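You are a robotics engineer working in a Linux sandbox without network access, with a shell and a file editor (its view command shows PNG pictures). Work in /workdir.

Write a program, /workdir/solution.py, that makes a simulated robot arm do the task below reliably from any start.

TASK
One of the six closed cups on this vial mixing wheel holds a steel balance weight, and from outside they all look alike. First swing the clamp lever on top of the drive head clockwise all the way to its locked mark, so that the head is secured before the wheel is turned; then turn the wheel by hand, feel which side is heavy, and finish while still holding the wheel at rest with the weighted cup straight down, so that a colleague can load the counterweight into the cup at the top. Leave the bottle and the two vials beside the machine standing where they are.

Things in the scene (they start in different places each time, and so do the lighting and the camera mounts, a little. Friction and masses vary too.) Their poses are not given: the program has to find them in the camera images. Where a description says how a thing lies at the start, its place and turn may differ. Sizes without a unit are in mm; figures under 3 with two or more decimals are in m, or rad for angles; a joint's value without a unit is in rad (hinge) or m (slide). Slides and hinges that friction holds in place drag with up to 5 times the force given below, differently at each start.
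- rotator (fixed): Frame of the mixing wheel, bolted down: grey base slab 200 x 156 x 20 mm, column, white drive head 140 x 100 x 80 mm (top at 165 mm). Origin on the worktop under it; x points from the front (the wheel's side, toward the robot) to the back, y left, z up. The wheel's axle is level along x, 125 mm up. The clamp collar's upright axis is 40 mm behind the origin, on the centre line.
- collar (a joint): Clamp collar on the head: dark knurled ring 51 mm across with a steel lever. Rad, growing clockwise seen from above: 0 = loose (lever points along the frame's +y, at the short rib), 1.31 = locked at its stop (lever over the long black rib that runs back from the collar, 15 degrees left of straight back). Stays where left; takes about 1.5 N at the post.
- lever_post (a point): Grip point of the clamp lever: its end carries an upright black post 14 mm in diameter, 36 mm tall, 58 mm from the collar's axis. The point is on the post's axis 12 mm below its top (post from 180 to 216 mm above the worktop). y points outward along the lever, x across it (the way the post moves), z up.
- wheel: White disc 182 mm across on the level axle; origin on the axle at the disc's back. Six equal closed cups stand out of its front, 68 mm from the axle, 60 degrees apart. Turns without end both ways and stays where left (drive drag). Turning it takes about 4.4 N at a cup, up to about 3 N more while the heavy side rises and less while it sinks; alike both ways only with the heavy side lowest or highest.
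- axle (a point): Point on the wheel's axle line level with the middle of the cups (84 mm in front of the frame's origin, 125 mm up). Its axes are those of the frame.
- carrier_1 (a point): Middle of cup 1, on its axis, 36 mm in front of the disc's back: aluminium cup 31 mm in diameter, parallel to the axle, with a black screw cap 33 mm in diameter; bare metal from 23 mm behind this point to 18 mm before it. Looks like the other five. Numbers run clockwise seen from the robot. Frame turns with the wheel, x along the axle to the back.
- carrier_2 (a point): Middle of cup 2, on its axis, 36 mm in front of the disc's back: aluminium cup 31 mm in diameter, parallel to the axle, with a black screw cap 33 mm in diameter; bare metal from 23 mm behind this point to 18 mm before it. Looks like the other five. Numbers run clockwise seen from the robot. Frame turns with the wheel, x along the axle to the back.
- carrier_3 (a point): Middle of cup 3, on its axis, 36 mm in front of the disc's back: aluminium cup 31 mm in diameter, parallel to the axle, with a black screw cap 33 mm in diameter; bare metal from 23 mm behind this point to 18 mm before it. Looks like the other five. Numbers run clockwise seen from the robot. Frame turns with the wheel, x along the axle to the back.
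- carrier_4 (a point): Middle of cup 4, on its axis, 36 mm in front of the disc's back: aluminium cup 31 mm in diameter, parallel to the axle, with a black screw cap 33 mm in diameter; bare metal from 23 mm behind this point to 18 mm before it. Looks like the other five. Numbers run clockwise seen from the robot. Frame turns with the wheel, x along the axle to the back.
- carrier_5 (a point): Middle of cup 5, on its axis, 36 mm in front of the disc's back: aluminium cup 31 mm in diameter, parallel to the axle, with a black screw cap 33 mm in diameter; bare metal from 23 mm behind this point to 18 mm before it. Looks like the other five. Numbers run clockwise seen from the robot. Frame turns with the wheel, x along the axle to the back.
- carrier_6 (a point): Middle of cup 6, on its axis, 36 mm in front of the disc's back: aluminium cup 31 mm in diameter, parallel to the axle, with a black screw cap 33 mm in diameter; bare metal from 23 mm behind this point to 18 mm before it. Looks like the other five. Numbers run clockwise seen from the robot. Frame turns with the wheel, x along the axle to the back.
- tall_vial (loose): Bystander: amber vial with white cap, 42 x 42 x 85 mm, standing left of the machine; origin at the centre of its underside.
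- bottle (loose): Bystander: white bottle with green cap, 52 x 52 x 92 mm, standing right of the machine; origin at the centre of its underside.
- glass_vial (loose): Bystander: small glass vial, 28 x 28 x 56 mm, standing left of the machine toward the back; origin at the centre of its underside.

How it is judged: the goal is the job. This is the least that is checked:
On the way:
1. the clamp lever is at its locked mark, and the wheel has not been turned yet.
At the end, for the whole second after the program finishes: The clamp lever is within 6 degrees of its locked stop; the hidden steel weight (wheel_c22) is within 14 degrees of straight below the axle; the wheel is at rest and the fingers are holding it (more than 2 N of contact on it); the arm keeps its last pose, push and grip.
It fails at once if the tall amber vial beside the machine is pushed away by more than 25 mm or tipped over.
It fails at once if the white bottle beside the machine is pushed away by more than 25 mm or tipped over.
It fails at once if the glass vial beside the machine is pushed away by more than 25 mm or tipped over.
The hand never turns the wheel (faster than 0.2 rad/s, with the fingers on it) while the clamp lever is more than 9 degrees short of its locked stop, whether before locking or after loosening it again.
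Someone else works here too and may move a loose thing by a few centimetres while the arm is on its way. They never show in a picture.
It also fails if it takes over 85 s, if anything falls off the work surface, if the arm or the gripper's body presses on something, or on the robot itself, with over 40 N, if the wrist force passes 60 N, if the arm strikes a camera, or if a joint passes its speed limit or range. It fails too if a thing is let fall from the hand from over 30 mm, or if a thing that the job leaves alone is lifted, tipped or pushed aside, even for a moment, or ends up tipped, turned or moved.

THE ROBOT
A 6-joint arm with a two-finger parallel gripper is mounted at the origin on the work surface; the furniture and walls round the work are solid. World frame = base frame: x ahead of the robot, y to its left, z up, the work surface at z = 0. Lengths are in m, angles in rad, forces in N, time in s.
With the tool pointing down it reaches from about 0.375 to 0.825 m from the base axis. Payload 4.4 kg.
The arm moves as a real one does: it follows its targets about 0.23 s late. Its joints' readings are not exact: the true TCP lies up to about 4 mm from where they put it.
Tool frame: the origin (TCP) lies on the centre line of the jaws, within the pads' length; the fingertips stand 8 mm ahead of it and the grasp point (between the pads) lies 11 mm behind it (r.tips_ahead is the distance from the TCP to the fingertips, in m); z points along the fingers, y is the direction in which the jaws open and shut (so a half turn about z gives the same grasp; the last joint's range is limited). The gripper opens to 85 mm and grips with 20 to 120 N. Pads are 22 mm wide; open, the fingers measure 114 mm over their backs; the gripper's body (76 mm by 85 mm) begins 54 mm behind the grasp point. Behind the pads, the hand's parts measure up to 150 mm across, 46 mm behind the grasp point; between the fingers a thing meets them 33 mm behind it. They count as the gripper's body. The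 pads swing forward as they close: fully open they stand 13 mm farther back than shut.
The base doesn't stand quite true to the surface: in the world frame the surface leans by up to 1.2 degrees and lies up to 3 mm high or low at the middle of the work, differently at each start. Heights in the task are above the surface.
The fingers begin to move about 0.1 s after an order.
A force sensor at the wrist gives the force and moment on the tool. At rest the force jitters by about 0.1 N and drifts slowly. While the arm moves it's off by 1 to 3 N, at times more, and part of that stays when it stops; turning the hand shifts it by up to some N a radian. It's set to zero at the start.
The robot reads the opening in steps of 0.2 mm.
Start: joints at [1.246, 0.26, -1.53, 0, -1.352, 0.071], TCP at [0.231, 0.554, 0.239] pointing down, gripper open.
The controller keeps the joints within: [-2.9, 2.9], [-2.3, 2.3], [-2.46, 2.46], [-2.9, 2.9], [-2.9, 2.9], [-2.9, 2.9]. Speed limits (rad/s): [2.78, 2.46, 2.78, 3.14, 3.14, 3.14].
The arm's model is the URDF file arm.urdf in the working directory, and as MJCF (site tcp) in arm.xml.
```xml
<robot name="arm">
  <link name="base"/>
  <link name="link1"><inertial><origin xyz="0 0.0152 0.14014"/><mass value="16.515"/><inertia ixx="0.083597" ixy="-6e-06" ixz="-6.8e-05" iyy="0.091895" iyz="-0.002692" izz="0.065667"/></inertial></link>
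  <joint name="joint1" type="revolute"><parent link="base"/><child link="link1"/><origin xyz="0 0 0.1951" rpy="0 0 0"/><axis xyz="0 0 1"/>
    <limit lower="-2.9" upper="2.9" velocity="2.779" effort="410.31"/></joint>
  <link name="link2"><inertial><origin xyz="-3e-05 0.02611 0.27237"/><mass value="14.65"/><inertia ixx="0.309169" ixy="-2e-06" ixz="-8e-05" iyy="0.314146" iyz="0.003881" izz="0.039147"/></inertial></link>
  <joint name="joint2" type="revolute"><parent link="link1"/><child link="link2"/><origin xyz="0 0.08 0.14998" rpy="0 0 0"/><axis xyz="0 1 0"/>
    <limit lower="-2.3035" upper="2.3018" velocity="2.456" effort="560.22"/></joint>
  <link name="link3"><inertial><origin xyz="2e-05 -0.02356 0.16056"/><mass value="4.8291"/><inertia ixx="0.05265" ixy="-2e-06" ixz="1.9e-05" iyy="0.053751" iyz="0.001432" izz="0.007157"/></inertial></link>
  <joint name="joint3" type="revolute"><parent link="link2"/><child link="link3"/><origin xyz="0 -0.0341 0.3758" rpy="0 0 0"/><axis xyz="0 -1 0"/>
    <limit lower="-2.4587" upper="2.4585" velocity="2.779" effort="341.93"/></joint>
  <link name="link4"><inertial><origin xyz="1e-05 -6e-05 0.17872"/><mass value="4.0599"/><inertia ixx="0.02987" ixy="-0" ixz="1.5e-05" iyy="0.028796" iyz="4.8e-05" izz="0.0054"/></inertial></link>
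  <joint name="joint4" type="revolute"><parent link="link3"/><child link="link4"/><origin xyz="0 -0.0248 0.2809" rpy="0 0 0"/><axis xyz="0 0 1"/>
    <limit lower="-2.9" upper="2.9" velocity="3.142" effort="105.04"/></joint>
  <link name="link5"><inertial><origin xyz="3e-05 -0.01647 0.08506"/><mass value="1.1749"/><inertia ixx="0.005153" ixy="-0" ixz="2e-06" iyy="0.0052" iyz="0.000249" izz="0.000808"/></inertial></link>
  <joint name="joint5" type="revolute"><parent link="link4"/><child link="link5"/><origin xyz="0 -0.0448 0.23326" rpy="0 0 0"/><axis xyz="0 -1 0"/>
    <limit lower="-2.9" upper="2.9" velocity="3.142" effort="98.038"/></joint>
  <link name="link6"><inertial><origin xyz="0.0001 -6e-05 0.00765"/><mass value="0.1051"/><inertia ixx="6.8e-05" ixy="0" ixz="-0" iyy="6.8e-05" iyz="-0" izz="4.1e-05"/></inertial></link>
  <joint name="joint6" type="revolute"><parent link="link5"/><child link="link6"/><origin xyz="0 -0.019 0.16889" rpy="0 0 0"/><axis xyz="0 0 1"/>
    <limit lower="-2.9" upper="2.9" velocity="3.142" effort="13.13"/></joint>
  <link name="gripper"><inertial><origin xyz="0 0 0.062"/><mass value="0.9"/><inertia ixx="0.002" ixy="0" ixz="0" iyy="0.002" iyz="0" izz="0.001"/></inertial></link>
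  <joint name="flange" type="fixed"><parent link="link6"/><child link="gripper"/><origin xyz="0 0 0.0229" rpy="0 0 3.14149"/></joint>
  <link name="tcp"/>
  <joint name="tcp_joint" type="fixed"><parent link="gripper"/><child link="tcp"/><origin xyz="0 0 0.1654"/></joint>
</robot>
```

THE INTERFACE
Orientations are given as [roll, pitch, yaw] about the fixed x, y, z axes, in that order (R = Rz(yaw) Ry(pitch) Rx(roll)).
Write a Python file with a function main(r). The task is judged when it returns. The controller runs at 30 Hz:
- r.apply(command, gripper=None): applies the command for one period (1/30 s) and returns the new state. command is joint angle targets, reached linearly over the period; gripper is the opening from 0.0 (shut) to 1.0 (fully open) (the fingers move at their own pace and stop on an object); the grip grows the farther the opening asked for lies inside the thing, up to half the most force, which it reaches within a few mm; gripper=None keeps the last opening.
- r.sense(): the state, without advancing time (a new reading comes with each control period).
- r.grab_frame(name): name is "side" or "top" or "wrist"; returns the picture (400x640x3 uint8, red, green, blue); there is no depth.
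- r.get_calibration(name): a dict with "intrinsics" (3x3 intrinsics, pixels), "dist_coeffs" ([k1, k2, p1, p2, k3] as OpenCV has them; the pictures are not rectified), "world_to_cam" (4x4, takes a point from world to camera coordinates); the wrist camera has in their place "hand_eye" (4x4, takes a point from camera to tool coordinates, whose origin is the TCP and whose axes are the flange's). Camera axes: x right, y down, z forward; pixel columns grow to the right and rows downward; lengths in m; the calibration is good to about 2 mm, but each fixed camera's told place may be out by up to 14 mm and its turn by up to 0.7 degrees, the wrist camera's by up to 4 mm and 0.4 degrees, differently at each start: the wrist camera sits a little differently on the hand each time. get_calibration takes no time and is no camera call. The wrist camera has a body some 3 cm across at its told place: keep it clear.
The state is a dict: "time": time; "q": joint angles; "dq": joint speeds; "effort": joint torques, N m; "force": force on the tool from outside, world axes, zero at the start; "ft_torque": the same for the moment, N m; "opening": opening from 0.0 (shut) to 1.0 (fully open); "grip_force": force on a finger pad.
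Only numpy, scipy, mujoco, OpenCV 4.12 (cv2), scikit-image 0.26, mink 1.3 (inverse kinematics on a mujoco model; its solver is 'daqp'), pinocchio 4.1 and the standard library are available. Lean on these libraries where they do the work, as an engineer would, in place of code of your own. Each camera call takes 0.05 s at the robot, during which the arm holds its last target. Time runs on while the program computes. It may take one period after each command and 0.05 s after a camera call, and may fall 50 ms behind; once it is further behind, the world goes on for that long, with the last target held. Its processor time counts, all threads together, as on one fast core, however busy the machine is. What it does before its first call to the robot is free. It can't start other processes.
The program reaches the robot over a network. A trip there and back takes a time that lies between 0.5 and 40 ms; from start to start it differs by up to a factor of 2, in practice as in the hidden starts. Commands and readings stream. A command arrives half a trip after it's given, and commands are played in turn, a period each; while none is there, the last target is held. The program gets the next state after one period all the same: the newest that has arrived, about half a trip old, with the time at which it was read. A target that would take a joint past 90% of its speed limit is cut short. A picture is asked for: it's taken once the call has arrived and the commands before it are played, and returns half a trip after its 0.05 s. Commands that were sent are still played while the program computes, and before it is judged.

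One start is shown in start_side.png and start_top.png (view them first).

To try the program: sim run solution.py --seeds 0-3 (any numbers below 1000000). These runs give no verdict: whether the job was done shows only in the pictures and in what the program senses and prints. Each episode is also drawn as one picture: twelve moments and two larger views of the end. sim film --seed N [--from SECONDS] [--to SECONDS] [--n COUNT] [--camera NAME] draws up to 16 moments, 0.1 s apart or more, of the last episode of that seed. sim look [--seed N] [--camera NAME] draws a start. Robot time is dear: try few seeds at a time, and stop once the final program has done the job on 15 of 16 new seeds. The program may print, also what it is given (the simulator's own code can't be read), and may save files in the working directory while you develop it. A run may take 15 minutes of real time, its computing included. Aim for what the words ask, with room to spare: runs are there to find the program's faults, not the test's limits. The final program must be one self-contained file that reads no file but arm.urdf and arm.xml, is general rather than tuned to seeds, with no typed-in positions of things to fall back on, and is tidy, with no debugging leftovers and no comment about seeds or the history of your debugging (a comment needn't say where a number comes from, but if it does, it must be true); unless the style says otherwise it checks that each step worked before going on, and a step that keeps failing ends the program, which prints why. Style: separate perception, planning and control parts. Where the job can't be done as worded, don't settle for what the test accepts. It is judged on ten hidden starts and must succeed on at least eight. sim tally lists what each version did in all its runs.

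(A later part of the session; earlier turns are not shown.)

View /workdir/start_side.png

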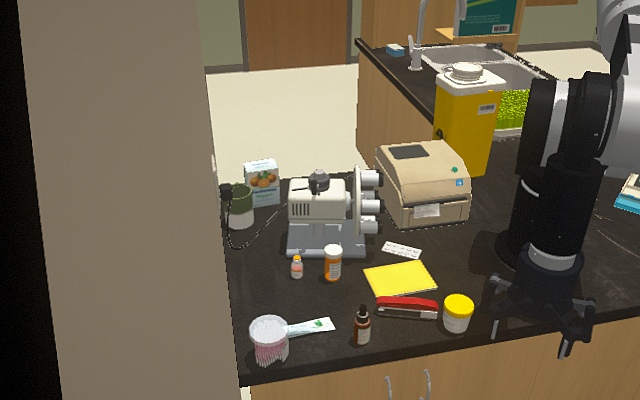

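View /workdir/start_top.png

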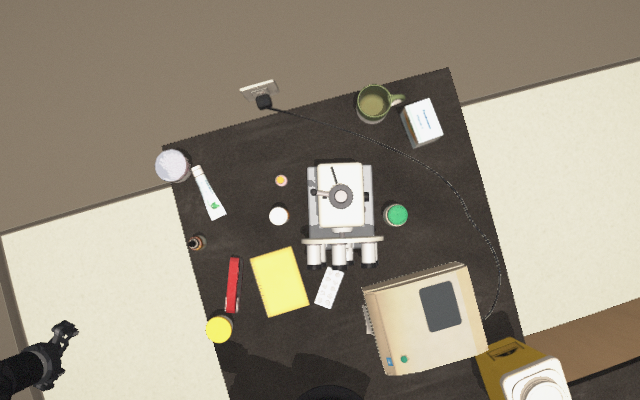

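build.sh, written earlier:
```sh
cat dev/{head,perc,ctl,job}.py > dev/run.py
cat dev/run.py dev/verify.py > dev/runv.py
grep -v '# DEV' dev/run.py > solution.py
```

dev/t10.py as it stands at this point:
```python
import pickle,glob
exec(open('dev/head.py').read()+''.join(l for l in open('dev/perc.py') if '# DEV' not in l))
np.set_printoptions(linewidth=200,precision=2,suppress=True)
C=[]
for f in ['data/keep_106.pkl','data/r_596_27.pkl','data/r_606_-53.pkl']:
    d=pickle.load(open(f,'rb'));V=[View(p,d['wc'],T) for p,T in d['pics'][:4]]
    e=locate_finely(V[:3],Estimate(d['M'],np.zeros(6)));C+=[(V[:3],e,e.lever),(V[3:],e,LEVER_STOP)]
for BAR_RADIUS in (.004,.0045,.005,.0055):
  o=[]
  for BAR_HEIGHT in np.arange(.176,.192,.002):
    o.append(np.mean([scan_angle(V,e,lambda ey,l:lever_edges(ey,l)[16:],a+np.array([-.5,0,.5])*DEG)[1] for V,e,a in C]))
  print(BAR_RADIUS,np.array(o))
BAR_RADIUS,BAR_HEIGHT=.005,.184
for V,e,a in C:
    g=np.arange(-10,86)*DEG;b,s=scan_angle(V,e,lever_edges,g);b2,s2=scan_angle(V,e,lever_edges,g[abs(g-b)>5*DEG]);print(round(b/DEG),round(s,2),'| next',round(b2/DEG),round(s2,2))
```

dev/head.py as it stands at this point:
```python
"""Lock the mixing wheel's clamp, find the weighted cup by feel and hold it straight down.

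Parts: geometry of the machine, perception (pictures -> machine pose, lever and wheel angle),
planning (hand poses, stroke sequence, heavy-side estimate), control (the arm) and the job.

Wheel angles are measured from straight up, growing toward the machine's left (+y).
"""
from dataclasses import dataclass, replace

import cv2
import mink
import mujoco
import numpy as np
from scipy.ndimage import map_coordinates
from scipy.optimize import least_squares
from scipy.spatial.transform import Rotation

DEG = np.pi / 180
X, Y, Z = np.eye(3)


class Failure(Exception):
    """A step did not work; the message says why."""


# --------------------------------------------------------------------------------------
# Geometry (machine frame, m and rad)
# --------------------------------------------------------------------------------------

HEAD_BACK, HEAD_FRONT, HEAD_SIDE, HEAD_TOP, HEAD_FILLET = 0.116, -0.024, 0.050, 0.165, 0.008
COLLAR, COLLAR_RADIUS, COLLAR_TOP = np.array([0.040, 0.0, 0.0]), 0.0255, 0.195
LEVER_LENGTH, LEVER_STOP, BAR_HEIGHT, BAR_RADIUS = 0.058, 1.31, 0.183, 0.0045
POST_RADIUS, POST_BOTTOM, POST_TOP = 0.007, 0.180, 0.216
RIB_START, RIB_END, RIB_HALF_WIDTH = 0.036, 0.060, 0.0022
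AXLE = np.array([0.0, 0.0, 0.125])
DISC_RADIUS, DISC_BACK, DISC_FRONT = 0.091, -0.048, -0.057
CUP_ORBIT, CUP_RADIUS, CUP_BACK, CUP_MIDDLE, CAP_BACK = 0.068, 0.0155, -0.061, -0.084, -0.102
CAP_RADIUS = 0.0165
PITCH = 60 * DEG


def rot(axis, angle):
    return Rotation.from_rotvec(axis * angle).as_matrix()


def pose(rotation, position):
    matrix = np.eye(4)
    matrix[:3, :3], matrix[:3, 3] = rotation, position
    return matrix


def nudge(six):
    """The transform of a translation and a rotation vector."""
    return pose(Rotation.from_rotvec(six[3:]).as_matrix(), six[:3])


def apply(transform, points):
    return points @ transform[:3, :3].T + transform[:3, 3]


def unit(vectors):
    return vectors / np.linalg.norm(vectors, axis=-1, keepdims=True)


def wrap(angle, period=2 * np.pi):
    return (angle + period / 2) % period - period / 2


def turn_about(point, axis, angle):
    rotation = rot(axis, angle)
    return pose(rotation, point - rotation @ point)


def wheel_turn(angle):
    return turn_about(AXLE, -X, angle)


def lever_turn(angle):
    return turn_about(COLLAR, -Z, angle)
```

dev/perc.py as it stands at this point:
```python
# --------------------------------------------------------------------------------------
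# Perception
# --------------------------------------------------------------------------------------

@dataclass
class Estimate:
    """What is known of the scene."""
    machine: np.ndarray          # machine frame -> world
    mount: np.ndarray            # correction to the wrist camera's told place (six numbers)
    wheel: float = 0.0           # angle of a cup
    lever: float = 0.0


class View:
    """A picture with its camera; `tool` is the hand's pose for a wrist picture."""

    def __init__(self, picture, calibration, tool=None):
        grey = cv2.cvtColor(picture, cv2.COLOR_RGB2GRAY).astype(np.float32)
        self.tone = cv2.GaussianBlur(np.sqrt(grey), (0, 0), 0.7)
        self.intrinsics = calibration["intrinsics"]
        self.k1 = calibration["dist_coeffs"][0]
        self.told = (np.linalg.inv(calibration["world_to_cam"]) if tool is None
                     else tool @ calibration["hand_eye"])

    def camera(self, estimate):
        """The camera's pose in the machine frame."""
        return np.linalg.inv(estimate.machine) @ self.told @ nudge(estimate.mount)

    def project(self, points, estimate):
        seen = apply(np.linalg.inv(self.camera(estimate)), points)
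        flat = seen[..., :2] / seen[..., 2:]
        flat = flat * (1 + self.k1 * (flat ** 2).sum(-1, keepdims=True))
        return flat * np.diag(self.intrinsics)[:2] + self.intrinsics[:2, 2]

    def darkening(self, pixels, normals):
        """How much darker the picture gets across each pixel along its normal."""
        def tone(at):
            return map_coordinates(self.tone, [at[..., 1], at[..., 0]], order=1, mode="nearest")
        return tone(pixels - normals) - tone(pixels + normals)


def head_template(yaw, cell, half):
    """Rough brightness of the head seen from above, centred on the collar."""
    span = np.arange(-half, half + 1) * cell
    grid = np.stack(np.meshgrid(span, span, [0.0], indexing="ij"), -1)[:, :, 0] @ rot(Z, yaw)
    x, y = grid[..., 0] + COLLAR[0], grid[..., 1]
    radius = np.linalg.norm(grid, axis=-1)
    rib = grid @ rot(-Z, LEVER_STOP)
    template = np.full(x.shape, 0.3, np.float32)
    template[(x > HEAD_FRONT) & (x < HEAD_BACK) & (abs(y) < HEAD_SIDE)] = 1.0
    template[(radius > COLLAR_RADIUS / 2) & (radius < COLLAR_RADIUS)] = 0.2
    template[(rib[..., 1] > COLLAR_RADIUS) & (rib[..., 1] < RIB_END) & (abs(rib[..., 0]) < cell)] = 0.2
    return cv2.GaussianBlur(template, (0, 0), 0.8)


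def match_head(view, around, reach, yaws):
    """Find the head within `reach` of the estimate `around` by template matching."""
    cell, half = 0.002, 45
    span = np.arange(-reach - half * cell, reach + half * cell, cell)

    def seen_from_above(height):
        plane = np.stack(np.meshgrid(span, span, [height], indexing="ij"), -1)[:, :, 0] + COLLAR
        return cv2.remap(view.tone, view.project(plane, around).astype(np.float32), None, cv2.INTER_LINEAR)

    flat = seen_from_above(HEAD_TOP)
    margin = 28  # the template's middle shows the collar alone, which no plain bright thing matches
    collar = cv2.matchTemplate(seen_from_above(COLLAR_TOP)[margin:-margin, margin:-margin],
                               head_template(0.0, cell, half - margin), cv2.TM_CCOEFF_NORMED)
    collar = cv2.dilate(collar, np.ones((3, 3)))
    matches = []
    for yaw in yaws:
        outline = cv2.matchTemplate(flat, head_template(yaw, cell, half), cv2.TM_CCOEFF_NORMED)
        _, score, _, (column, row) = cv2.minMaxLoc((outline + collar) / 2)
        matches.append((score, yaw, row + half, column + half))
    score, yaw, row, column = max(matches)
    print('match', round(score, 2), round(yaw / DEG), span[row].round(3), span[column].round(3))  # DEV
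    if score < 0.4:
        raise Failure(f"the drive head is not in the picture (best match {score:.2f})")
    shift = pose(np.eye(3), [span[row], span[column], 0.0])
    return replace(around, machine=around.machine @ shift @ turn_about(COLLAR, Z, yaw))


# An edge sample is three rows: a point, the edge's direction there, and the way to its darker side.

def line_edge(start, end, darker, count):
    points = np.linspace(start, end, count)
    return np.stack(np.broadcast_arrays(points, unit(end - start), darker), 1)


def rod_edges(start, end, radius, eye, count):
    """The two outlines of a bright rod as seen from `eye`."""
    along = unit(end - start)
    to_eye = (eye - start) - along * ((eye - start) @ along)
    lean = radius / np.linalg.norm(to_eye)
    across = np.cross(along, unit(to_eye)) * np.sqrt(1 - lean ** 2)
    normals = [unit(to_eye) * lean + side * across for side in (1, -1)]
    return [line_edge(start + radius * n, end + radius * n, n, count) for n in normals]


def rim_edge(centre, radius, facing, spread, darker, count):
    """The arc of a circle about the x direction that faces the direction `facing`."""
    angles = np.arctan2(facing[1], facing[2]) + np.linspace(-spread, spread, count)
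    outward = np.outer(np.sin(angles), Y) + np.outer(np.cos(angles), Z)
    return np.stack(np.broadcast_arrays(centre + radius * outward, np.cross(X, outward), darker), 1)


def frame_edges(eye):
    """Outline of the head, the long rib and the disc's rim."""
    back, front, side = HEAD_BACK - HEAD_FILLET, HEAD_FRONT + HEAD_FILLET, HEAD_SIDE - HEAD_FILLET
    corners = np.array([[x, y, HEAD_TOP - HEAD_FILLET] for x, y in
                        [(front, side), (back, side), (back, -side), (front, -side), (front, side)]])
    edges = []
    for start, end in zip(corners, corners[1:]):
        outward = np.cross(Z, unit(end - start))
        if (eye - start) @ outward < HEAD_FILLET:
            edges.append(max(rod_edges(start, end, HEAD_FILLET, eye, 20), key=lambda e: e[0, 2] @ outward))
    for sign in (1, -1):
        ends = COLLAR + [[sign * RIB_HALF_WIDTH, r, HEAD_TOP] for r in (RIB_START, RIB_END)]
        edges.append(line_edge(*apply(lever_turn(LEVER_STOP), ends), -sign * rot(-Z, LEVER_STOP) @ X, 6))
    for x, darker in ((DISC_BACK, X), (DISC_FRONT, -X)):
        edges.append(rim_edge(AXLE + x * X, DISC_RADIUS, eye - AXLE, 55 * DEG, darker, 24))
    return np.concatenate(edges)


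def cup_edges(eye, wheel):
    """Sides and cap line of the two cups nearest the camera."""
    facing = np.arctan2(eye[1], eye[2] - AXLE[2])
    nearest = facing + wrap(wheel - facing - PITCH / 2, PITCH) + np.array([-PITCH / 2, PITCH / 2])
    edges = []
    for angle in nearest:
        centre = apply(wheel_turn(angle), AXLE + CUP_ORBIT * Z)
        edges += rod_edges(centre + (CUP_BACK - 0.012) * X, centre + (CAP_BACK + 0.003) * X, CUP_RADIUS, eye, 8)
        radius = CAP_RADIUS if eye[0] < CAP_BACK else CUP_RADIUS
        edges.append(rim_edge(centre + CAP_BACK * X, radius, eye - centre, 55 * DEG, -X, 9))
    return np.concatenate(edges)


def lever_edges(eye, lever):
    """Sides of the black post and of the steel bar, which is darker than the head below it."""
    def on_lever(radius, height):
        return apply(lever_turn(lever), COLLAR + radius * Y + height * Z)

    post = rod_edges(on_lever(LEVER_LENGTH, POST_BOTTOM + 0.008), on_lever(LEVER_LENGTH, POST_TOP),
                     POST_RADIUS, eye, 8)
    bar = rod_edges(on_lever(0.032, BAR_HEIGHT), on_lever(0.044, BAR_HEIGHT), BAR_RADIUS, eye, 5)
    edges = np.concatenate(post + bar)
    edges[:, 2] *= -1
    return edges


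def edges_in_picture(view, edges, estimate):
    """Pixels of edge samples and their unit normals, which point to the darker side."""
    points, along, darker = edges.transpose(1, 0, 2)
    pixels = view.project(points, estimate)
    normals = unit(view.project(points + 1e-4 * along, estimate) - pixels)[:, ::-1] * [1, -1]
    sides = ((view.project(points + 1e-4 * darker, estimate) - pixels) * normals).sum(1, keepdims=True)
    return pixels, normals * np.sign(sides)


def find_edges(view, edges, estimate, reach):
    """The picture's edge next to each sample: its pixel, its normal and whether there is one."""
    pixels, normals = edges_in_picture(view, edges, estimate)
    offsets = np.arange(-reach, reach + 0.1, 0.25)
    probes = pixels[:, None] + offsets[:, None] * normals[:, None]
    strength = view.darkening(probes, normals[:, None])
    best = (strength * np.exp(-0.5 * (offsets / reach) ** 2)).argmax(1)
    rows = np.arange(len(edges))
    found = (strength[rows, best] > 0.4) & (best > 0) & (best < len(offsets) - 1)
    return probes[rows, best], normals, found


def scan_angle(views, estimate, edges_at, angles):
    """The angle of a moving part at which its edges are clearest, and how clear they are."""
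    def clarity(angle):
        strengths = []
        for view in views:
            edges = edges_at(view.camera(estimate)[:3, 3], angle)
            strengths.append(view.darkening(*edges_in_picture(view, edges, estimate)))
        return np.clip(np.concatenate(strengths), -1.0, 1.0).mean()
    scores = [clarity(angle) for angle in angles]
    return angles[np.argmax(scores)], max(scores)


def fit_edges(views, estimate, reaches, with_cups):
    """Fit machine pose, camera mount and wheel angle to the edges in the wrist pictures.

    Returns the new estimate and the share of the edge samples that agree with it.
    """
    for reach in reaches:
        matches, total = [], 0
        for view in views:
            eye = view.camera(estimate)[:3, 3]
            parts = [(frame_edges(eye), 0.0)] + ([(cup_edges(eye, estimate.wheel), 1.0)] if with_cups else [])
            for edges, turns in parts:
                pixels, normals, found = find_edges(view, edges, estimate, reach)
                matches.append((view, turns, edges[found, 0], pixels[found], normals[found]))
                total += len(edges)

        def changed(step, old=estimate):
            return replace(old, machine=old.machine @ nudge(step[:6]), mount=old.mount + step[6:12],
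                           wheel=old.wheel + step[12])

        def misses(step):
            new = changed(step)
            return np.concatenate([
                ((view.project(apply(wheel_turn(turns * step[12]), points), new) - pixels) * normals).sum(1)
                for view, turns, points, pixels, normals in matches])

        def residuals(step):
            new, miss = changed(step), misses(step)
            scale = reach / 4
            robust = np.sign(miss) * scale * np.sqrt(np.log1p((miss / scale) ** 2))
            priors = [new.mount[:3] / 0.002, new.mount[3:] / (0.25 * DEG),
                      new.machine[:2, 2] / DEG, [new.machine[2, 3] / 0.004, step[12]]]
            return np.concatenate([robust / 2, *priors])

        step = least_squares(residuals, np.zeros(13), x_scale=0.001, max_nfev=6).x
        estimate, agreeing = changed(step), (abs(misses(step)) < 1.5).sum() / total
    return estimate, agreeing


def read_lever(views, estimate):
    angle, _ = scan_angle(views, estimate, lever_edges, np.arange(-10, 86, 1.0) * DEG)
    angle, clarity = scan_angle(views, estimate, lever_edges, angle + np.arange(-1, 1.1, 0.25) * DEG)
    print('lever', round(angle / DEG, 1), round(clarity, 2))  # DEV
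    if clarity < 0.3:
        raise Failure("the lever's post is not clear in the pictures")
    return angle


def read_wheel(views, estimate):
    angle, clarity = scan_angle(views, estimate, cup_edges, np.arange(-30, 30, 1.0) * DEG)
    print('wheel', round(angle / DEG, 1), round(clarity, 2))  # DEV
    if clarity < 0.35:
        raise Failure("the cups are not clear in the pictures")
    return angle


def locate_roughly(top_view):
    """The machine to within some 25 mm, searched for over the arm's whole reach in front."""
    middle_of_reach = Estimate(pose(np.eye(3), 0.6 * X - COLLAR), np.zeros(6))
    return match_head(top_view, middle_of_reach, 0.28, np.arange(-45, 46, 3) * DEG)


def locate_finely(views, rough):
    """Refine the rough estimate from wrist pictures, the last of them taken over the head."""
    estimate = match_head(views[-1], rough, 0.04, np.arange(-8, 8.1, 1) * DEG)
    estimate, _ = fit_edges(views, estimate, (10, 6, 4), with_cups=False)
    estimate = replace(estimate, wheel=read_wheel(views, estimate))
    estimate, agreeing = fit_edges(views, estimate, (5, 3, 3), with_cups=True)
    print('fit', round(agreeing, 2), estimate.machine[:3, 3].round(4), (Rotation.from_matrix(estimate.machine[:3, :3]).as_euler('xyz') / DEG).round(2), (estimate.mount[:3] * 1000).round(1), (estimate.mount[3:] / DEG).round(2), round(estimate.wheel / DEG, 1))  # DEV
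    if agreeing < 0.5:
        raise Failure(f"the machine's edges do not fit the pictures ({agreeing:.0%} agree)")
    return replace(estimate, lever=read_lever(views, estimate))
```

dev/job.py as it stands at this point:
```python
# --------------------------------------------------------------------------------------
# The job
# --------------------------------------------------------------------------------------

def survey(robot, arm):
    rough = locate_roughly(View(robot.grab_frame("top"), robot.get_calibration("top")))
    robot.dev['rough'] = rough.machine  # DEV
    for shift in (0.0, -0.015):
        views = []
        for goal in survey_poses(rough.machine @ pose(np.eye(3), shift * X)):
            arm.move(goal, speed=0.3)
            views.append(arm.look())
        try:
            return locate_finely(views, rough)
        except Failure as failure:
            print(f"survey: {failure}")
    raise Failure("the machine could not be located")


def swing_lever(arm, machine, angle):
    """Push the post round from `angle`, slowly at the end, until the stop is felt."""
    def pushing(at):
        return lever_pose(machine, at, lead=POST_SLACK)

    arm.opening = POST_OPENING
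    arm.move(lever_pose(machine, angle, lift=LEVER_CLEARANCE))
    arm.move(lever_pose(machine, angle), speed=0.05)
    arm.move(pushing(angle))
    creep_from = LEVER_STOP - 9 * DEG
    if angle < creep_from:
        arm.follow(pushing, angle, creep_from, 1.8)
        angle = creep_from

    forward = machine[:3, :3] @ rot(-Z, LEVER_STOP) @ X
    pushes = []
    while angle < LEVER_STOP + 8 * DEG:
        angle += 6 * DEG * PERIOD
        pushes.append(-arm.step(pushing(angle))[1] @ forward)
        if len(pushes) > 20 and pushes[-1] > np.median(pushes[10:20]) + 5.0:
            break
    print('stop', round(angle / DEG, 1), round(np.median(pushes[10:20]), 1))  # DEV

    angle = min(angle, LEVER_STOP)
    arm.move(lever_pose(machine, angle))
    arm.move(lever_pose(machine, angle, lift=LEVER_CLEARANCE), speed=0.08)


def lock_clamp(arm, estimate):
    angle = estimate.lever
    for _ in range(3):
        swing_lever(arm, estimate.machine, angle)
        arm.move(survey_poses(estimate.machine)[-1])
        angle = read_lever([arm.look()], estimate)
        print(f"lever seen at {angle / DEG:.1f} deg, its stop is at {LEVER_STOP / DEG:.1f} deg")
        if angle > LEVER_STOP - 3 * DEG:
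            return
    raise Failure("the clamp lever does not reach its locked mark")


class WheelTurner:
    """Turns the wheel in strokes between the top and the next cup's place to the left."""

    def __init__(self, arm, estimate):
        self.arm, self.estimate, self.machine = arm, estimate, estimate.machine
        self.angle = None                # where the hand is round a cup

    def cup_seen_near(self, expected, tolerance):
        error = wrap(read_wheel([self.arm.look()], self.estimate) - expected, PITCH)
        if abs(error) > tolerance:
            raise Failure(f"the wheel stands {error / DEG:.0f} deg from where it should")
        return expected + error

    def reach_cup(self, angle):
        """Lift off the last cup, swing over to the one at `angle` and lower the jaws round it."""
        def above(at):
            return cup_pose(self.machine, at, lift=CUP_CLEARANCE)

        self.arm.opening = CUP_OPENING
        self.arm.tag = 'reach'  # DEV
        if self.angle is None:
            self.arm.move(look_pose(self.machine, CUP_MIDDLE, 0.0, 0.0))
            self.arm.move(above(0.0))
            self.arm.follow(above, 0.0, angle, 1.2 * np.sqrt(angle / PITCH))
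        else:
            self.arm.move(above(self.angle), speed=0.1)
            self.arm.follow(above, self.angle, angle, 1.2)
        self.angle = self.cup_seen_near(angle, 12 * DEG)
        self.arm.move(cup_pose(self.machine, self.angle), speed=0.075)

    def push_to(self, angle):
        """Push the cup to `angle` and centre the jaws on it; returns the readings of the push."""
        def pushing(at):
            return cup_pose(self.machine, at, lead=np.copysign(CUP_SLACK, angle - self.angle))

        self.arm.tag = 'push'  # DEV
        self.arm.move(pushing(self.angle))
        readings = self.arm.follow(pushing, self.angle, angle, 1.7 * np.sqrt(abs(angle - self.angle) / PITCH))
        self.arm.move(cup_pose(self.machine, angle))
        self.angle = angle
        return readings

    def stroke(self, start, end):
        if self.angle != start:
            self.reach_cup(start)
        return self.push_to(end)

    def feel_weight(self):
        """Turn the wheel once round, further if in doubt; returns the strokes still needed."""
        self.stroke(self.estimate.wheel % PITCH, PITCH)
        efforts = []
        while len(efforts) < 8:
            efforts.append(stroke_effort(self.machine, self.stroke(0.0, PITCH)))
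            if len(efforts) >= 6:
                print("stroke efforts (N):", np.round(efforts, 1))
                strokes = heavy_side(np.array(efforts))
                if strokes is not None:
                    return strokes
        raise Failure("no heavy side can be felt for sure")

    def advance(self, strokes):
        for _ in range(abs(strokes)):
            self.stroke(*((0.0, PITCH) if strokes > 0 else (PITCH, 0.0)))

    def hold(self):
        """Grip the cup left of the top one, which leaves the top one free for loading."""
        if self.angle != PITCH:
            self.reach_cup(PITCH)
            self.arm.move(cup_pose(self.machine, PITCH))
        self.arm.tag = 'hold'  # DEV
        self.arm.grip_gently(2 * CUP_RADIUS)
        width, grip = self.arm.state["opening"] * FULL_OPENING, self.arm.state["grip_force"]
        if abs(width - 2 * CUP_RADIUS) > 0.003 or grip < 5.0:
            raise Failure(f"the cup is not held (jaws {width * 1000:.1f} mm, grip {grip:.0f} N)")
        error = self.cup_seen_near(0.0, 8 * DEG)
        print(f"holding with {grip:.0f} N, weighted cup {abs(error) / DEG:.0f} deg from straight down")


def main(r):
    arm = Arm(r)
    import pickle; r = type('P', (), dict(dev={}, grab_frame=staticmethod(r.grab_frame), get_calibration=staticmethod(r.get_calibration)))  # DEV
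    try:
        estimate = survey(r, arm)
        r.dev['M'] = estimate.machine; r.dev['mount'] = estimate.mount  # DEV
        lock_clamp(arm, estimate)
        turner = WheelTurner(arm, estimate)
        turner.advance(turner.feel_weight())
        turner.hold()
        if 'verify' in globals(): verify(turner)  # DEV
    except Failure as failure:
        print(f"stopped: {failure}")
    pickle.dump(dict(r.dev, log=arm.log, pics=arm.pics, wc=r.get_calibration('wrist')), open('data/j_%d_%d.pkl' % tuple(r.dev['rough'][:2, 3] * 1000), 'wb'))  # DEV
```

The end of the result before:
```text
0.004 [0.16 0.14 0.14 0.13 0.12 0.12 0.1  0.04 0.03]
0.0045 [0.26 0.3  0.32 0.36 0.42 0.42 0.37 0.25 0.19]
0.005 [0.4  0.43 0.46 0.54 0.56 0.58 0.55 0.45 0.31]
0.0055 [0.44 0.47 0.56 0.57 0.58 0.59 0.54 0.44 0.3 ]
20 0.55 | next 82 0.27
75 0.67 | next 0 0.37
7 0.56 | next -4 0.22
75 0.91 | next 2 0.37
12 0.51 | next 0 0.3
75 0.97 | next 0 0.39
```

```bash
cd /workdir; python - <<'E'
def sub(f,*pairs):
    s=open(f).read()
    for a,b in pairs:
        assert a in s,a
        s=s.replace(a,b)
    open(f,'w').write(s)
sub('dev/head.py',("0.183, 0.0045","0.185, 0.005"))
sub('dev/perc.py',("-1.0, 1.0).mean()","-0.3, 1.0).mean()"),
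("""def read_lever(views, estimate):
    angle, _ = scan_angle(views, estimate, lever_edges, np.arange(-10, 86, 1.0) * DEG)
""","""def read_lever(views, estimate, lowest=-5 * DEG):
    angle, _ = scan_angle(views, estimate, lever_edges, np.arange(lowest, LEVER_STOP + 5 * DEG, DEG))
"""))
s=open('dev/job.py').read()
a=s.index("def lock_clamp");b=s.index("class WheelTurner")
s=s[:a]+'''def lock_clamp(arm, estimate):
    """Lock the clamp: the stop must be felt, and the lever must be seen at its mark."""
    poses = survey_poses(estimate.machine)[::-1]
    angle = estimate.lever
    for _ in range(2):
        felt = swing_lever(arm, estimate.machine, angle)
        if felt:
            angle = read_lever(look_from(arm, poses[:1]), estimate, lowest=LEVER_STOP - 20 * DEG)
        else:
            angle = read_lever(look_from(arm, poses), estimate)
        print(f"lever's stop {'felt' if felt else 'not felt'}, lever seen {(LEVER_STOP - angle) / DEG:.1f} deg short of it")
        if felt and angle > LEVER_STOP - 3 * DEG:
            return
    raise Failure("the clamp lever does not reach its locked mark")


'''+s[b:]
open('dev/job.py','w').write(s)
sub('dev/job.py',
('''        print(f"lever's stop {'felt' if felt else 'not felt'}, lever seen {(LEVER_STOP - angle) / DEG:.1f} deg short of it")
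''','''        print(f"stop felt: {felt}, lever seen at {angle / DEG:.1f} of {LEVER_STOP / DEG:.1f} deg")
'''),
("def survey(robot, arm):\n",'''def look_from(arm, poses):
    views = []
    for goal in poses:
        arm.move(goal, speed=0.3)
        views.append(arm.look())
    return views


def survey(robot, arm):
'''),
("""        views = []
        for goal in survey_poses(rough.machine @ pose(np.eye(3), shift * X)):
            arm.move(goal, speed=0.3)
            views.append(arm.look())
""","""        views = look_from(arm, survey_poses(rough.machine @ pose(np.eye(3), shift * X)))
"""),
("slowly at the end, until the stop is felt.","slowly at the end; returns whether the stop was felt."),
("""    pushes = []
    while angle < LEVER_STOP + 8 * DEG:""","""    pushes, felt = [], False
    while angle < LEVER_STOP + 8 * DEG and not felt:"""),
("""        if len(pushes) > 20 and pushes[-1] > np.median(pushes[10:20]) + 5.0:
            break
""","""        felt = len(pushes) > 20 and pushes[-1] > np.median(pushes[10:20]) + 5.0
"""),
("lift=LEVER_CLEARANCE), speed=0.08)\n","lift=LEVER_CLEARANCE), speed=0.08)\n    return felt\n"),
("""    creep_from = LEVER_STOP - 9 * DEG
    if angle < creep_from:
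        arm.follow(pushing, angle, creep_from, 1.8)
        angle = creep_from
""","""    creep_from = LEVER_STOP - 9 * DEG
    arm.follow(pushing, angle, creep_from, 1.8)
    angle = creep_from
"""))
E
sed -i 's/^BAR_RADIUS,BAR_HEIGHT=.*/BAR_RADIUS,BAR_HEIGHT=.005,.185/' dev/t10.py; python dev/t10.py | tail -6; sed -n '/^def swing_lever/,/^def lock/p' dev/job.py
```

```text
20 0.62 | next 82 0.28
75 0.66 | next 0 0.36
7 0.65 | next -4 0.29
75 0.91 | next 1 0.37
12 0.62 | next 0 0.34
76 0.99 | next 0 0.38
def swing_lever(arm, machine, angle):
    """Push the post round from `angle`, slowly at the end; returns whether the stop was felt."""
    def pushing(at):
        return lever_pose(machine, at, lead=POST_SLACK)

    arm.opening = POST_OPENING
    arm.move(lever_pose(machine, angle, lift=LEVER_CLEARANCE))
    arm.move(lever_pose(machine, angle), speed=0.05)
    arm.move(pushing(angle))
    creep_from = LEVER_STOP - 9 * DEG
    arm.follow(pushing, angle, creep_from, 1.8)
    angle = creep_from

    forward = machine[:3, :3] @ rot(-Z, LEVER_STOP) @ X
    pushes, felt = [], False
    while angle < LEVER_STOP + 8 * DEG and not felt:
        angle += 6 * DEG * PERIOD
        pushes.append(-arm.step(pushing(angle))[1] @ forward)
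        felt = len(pushes) > 20 and pushes[-1] > np.median(pushes[10:20]) + 5.0
    print('stop', round(angle / DEG, 1), round(np.median(pushes[10:20]), 1))  # DEV

    angle = min(angle, LEVER_STOP)
    arm.move(lever_pose(machine, angle))
    arm.move(lever_pose(machine, angle, lift=LEVER_CLEARANCE), speed=0.08)
    return felt


def lock_clamp(arm, estimate):
```

```bash
cd /workdir; python - <<'E'
s=open('dev/job.py').read()
s=s.replace("""    arm.follow(pushing, angle, creep_from, 1.8)
    angle = creep_from
""","""    if angle < creep_from:
        arm.follow(pushing, angle, creep_from, 1.8)
        angle = creep_from
""")
open('dev/job.py','w').write(s)
E
bash dev/build.sh; rm data/j_*; sim run dev/run.py --seeds 106,108,109 | tr -s ' ' | awk '/^ wheel/{printf "%s/%s ",$2,$3;next}{print}'
cat > dev/t11.py <<'E'
import pickle,glob,sys
exec(open('solution.py').read())
for f in glob.glob('data/j_*'):
    d=pickle.load(open(f,'rb'));e=Estimate(d['M'],d['mount']);o=[]
    for p,T in d['pics'][4:]:
        V=[View(p,d['wc'],T)];g=np.arange(-30,30)*DEG;b,s=scan_angle(V,e,cup_edges,g);_,s2=scan_angle(V,e,cup_edges,g[abs(wrap(g-b,PITCH))>6*DEG]);o.append('%.2f/%.2f'%(s,s2))
    print(*o)
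E
python dev/t11.py
```

```text
seed 106: ran (60.05 s, 0.58 s of it while the program computed)
 peaks (forces smoothed over 0.04 s; joint_speed as a share of its limit): {'wrist_N': 20.42, 'joint_speed': 0.52}
 printed:
 match 0.86 -3 0.002 -0.018
 match 0.74 2 0.0 0.006
-30.0/0.68  fit 0.78 [ 0.5644 -0.0098 0.0011] [ 0.28 -0.48 -0.89] [-0.7 0.2 0.4] [-0.01 0.05 -0.05] -29.2
 lever 20.0 0.62
 stop 78.3 3.6
 lever 75.3 0.67
 stop felt: True, lever seen at 75.3 of 75.1 deg
-29.0/0.9 3.0/0.91 2.0/0.91 2.0/0.92 2.0/0.91 2.0/0.91 2.0/0.91  stroke efforts (N): [4.3 7. 7.8 7.4 4. 2.3]
 weight pulls 2.9 N (scatter 0.46 N), now at 120 deg, 0 deg from a cup
2.0/0.92 1.0/0.69  holding with 19 N, weighted cup 1 deg from straight down
seed 108: ran (59.6 s, 0.57 s of it while the program computed)
 peaks (forces smoothed over 0.04 s; joint_speed as a share of its limit): {'wrist_N': 16.47, 'joint_speed': 0.52}
 printed:
 match 0.83 -3 -0.03 -0.072
 match 0.72 0 -0.002 0.008
-14.0/0.63  fit 0.76 [ 0.5312 -0.062 -0.0006] [ 0.13 -0.72 -3.87] [-0.3 -2. -0.6] [ 0.16 0.06 -0. ] -13.3
 lever 5.5 0.53
 stop 77.9 1.0
 lever 75.3 0.78
 stop felt: True, lever seen at 75.3 of 75.1 deg
-15.0/0.82 5.0/0.82 5.0/0.83 5.0/0.83 5.0/0.8 5.0/0.83 5.0/0.81  stroke efforts (N): [4. 7.3 8.8 7.3 4.5 2.6]
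 weight pulls 3.1 N (scatter 0.15 N), now at 117 deg, 3 deg from a cup
5.0/0.8 1.0/0.6  holding with 20 N, weighted cup 1 deg from straight down
seed 109: ran (59.48 s, 0.57 s of it while the program computed)
 peaks (forces smoothed over 0.04 s; joint_speed as a share of its limit): {'wrist_N': 18.47, 'joint_speed': 0.52}
 printed:
 match 0.82 -6 -0.01 -0.062
 match 0.71 2 0.0 0.016
18.0/0.62  fit 0.74 [ 0.5579 -0.0444 0.0028] [-0.8 -0.54 -4.44] [-3.5 0.4 0.9] [-0.04 -0.27 -0.03] 17.6
 lever 12.5 0.66
 stop 76.7 3.3
 lever 74.8 0.98
 stop felt: True, lever seen at 74.8 of 75.1 deg
17.0/0.85 4.0/0.9 4.0/0.9 4.0/0.9 4.0/0.9 4.0/0.9 4.0/0.9  stroke efforts (N): [1.9 4.8 6. 4.6 2.2 0.6]
 weight pulls 2.7 N (scatter 0.14 N), now at 119 deg, 1 deg from a cup
4.0/0.9 1.0/0.68  holding with 19 N, weighted cup 1 deg from straight down
seed 106 drawn, picture: /workdir/pics/film_22_106.png
seed 108 drawn, picture: /workdir/pics/film_22_108.png
seed 109 drawn, picture: /workdir/pics/film_22_109.png
3 run
0.85/0.25 0.90/0.24 0.90/0.24 0.90/0.21 0.90/0.22 0.90/0.25 0.90/0.24 0.90/0.24 0.68/0.21
0.90/0.23 0.91/0.28 0.91/0.26 0.92/0.24 0.91/0.25 0.91/0.26 0.91/0.25 0.92/0.26 0.69/0.14
0.82/0.33 0.82/0.18 0.83/0.15 0.83/0.17 0.80/0.17 0.83/0.16 0.81/0.17 0.80/0.18 0.60/0.15
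```

```bash
cd /workdir; grep -c -i 'dev\b\|seed\|pickle' solution.py; sim run solution.py --seeds 200-207 | grep -v 'drawn\|printed'
```

```text
0
seed 200: ran (69.98 s, 0.53 s of it while the program computed)
  peaks (forces smoothed over 0.04 s; joint_speed as a share of its limit): {'wrist_N': 19.39, 'joint_speed': 0.52}
    stop felt: True, lever seen at 75.3 of 75.1 deg
    stroke efforts (N): [4.2 2.5 3.6 7.  8.5 7. ]
    weight pulls 3.1 N (scatter 0.15 N), now at -3 deg, 3 deg from a cup
    holding with 19 N, weighted cup 0 deg from straight down
seed 201: ran (69.03 s, 0.52 s of it while the program computed)
  peaks (forces smoothed over 0.04 s; joint_speed as a share of its limit): {'wrist_N': 17.36, 'joint_speed': 0.52}
    stop felt: True, lever seen at 75.6 of 75.1 deg
    stroke efforts (N): [4.6 3.  4.4 7.1 8.5 7.2]
    weight pulls 2.7 N (scatter 0.08 N), now at -2 deg, 2 deg from a cup
    holding with 20 N, weighted cup 2 deg from straight down
seed 202: ran (65.13 s, 0.52 s of it while the program computed)
  peaks (forces smoothed over 0.04 s; joint_speed as a share of its limit): {'wrist_N': 17.3, 'joint_speed': 0.53}
    stop felt: True, lever seen at 75.1 of 75.1 deg
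    stroke efforts (N): [1.4 2.9 6.2 7.5 6.4 2.9]
    weight pulls 3.1 N (scatter 0.20 N), now at 59 deg, 1 deg from a cup
    holding with 20 N, weighted cup 1 deg from straight down
seed 203: ran (64.68 s, 0.52 s of it while the program computed)
  peaks (forces smoothed over 0.04 s; joint_speed as a share of its limit): {'wrist_N': 19.93, 'joint_speed': 0.52}
    stop felt: True, lever seen at 74.8 of 75.1 deg
    stroke efforts (N): [5.2 1.5 0.2 1.4 4.4 6.4]
    weight pulls 3.2 N (scatter 0.26 N), now at -65 deg, 5 deg from a cup
    holding with 20 N, weighted cup 0 deg from straight down
seed 204: ran (59.43 s, 0.5 s of it while the program computed)
  peaks (forces smoothed over 0.04 s; joint_speed as a share of its limit): {'wrist_N': 17.65, 'joint_speed': 0.52}
    stop felt: True, lever seen at 75.6 of 75.1 deg
    stroke efforts (N): [3.5 6.5 7.5 6.1 3.7 2.2]
    weight pulls 2.7 N (scatter 0.19 N), now at 121 deg, 1 deg from a cup
    holding with 20 N, weighted cup 1 deg from straight down
seed 205: ran (59.59 s, 0.5 s of it while the program computed)
  peaks (forces smoothed over 0.04 s; joint_speed as a share of its limit): {'wrist_N': 14.94, 'joint_speed': 0.52}
    stop felt: True, lever seen at 75.1 of 75.1 deg
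    stroke efforts (N): [3.5 6.5 7.9 6.8 3.9 1.7]
    weight pulls 3.1 N (scatter 0.26 N), now at 116 deg, 4 deg from a cup
    holding with 19 N, weighted cup 2 deg from straight down
seed 206: ran (59.49 s, 0.52 s of it while the program computed)
  peaks (forces smoothed over 0.04 s; joint_speed as a share of its limit): {'wrist_N': 18.09, 'joint_speed': 0.52}
    stop felt: True, lever seen at 75.1 of 75.1 deg
    stroke efforts (N): [3.  6.5 8.  6.3 3.  1. ]
    weight pulls 3.5 N (scatter 0.16 N), now at 121 deg, 1 deg from a cup
    holding with 19 N, weighted cup 1 deg from straight down
seed 207: ran (65.08 s, 0.5 s of it while the program computed)
  peaks (forces smoothed over 0.04 s; joint_speed as a share of its limit): {'wrist_N': 21.14, 'joint_speed': 0.51}
    stop felt: True, lever seen at 75.1 of 75.1 deg
    stroke efforts (N): [0.9 2.2 5.7 7.5 6.2 2.8]
    weight pulls 3.4 N (scatter 0.04 N), now at 55 deg, 5 deg from a cup
    holding with 19 N, weighted cup 1 deg from straight down
8 run
```

```bash
cd /workdir; sim run solution.py --seeds 208-215 | grep -v 'printed'; sim tally
```

```text
seed 208: ran (64.88 s, 0.51 s of it while the program computed)
  peaks (forces smoothed over 0.04 s; joint_speed as a share of its limit): {'wrist_N': 18.99, 'joint_speed': 0.52}
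    stop felt: True, lever seen at 75.3 of 75.1 deg
    stroke efforts (N): [6.5 3.1 1.5 3.  6.5 8.4]
    weight pulls 3.4 N (scatter 0.10 N), now at -60 deg, 0 deg from a cup
    holding with 20 N, weighted cup 0 deg from straight down
seed 209: ran (63.99 s, 0.51 s of it while the program computed)
  peaks (forces smoothed over 0.04 s; joint_speed as a share of its limit): {'wrist_N': 15.84, 'joint_speed': 0.52}
    stop felt: True, lever seen at 74.6 of 75.1 deg
    stroke efforts (N): [7.4 3.5 1.9 3.5 6.7 8.5]
    weight pulls 3.4 N (scatter 0.23 N), now at -64 deg, 4 deg from a cup
    holding with 18 N, weighted cup 2 deg from straight down
seed 210: ran (70.07 s, 0.52 s of it while the program computed)
  peaks (forces smoothed over 0.04 s; joint_speed as a share of its limit): {'wrist_N': 16.22, 'joint_speed': 0.51}
    stop felt: True, lever seen at 75.6 of 75.1 deg
    stroke efforts (N): [5.2 3.3 4.9 7.9 9.6 8.3]
    weight pulls 3.1 N (scatter 0.07 N), now at -4 deg, 4 deg from a cup
    holding with 20 N, weighted cup 0 deg from straight down
seed 211: ran (59.38 s, 0.52 s of it while the program computed)
  peaks (forces smoothed over 0.04 s; joint_speed as a share of its limit): {'wrist_N': 16.41, 'joint_speed': 0.52}
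    stop felt: True, lever seen at 75.1 of 75.1 deg
    stroke efforts (N): [8.8 6.7 3.4 1.8 3.7 6.9]
    weight pulls 3.4 N (scatter 0.15 N), now at -117 deg, 3 deg from a cup
    holding with 20 N, weighted cup 1 deg from straight down
seed 212: ran (59.64 s, 0.51 s of it while the program computed)
  peaks (forces smoothed over 0.04 s; joint_speed as a share of its limit): {'wrist_N': 17.17, 'joint_speed': 0.53}
    stop felt: True, lever seen at 74.6 of 75.1 deg
    stroke efforts (N): [ 5.6  8.8 10.5  8.9  5.8  3.5]
    weight pulls 3.4 N (scatter 0.25 N), now at 119 deg, 1 deg from a cup
    holding with 20 N, weighted cup 1 deg from straight down
seed 213: ran (64.81 s, 0.53 s of it while the program computed)
  peaks (forces smoothed over 0.04 s; joint_speed as a share of its limit): {'wrist_N': 18.83, 'joint_speed': 0.52}
    stop felt: True, lever seen at 74.8 of 75.1 deg
    stroke efforts (N): [ 4.7  1.2 -0.3  1.3  4.6  6.2]
    weight pulls 3.3 N (scatter 0.06 N), now at -60 deg, 0 deg from a cup
    holding with 19 N, weighted cup 0 deg from straight down
seed 214: ran (64.95 s, 0.53 s of it while the program computed)
  peaks (forces smoothed over 0.04 s; joint_speed as a share of its limit): {'wrist_N': 24.04, 'joint_speed': 0.52}
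    stop felt: True, lever seen at 75.1 of 75.1 deg
    stroke efforts (N): [ 4.5  0.9 -0.9  0.4  3.8  5.7]
    weight pulls 3.4 N (scatter 0.11 N), now at -66 deg, 6 deg from a cup
    holding with 20 N, weighted cup 0 deg from straight down
seed 215: ran (59.63 s, 0.55 s of it while the program computed)
  peaks (forces smoothed over 0.04 s; joint_speed as a share of its limit): {'wrist_N': 17.54, 'joint_speed': 0.53}
    stop felt: True, lever seen at 75.1 of 75.1 deg
    stroke efforts (N): [3.5 6.7 8.5 7.  4.4 2.7]
    weight pulls 2.9 N (scatter 0.22 N), now at 114 deg, 6 deg from a cup
    holding with 20 N, weighted cup 1 deg from straight down
seed 208 drawn, picture: /workdir/pics/film_38_208.png
seed 209 drawn, picture: /workdir/pics/film_38_209.png
seed 210 drawn, picture: /workdir/pics/film_38_210.png
seed 211 drawn, picture: /workdir/pics/film_38_211.png
seed 212 drawn, picture: /workdir/pics/film_38_212.png
seed 213 drawn, picture: /workdir/pics/film_38_213.png
seed 214 drawn, picture: /workdir/pics/film_38_214.png
seed 215 drawn, picture: /workdir/pics/film_38_215.png
8 run
version 1, dev/dump.py: 1 runs, on seeds 0; peak wrist force 0 N, highest fall 0 mm, largest shift of a thing to be left alone 0 mm
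version 2, dev/run.py: 1 runs, on seeds 1; peak wrist force 1 N, highest fall 0 mm, largest shift of a thing to be left alone 0 mm
version 3, dev/run.py: 2 runs, on seeds 1-2; peak wrist force 18 N, highest fall 0 mm, largest shift of a thing to be left alone 0 mm
version 4, dev/runv.py: 3 runs, on seeds 3,6,11; peak wrist force 39 N, highest fall 0 mm, largest shift of a thing to be left alone 0 mm
version 5, dev/run.py: 4 runs, on seeds 0,4,9,106; peak wrist force 61 N, highest fall 0 mm, largest shift of a thing to be left alone 0 mm
version 6, solution.py: 8 runs, on seeds 100-107; peak wrist force 61 N, highest fall 0 mm, largest shift of a thing to be left alone 0 mm
version 7, dev/run.py: 3 runs, on seeds 106,108-109; peak wrist force 20 N, highest fall 0 mm, largest shift of a thing to be left alone 0 mm
version 8, solution.py as it stands: 16 runs, on seeds 200-215; peak wrist force 24 N, highest fall 0 mm, largest shift of a thing to be left alone 0 mm
```

View /workdir/pics/film_38_211.png

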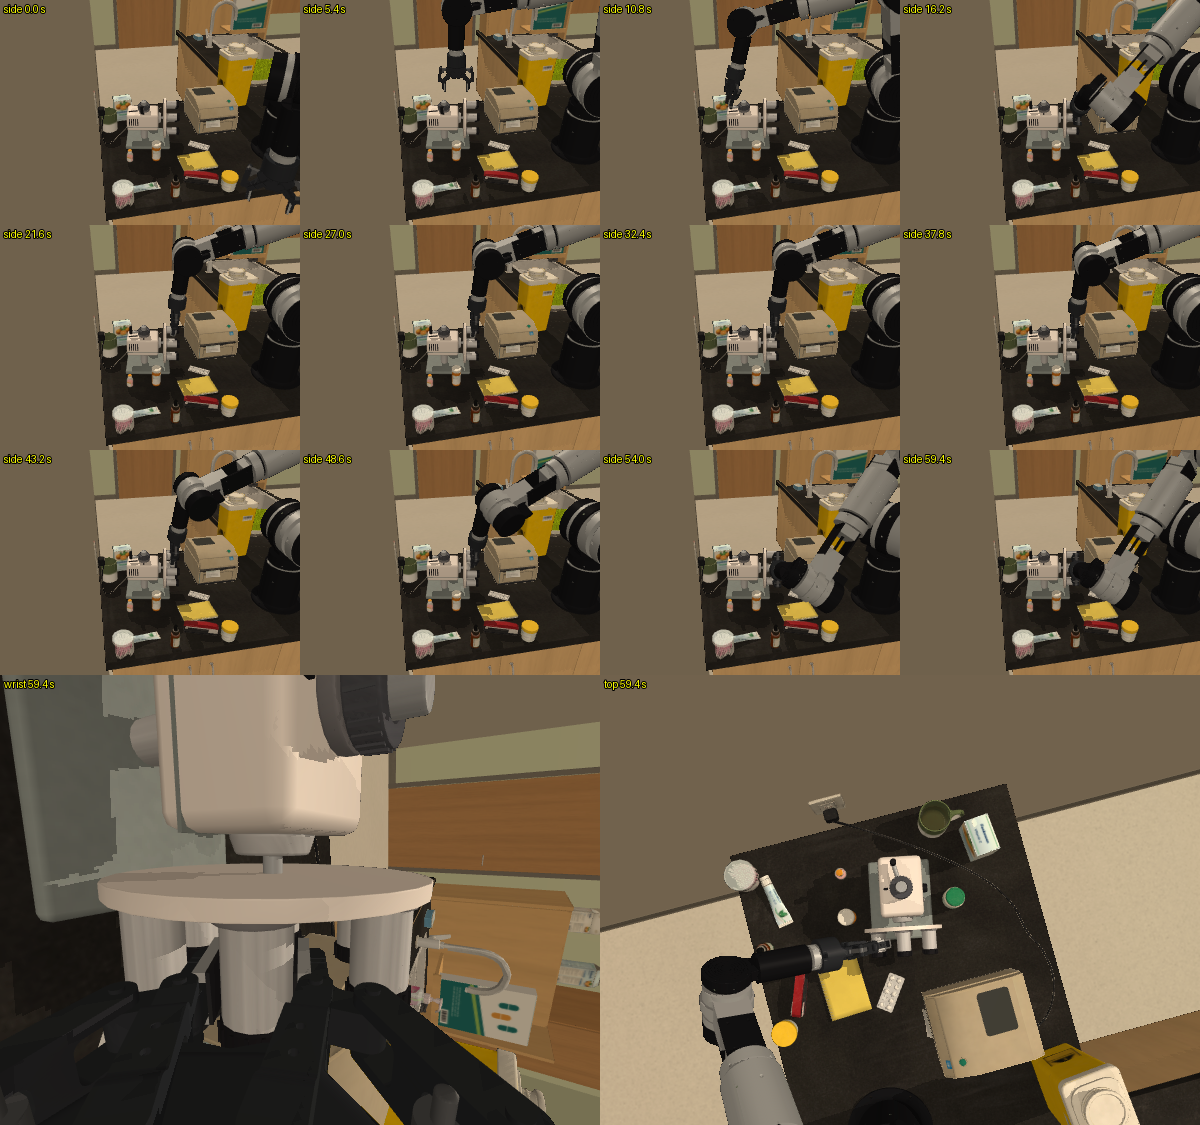

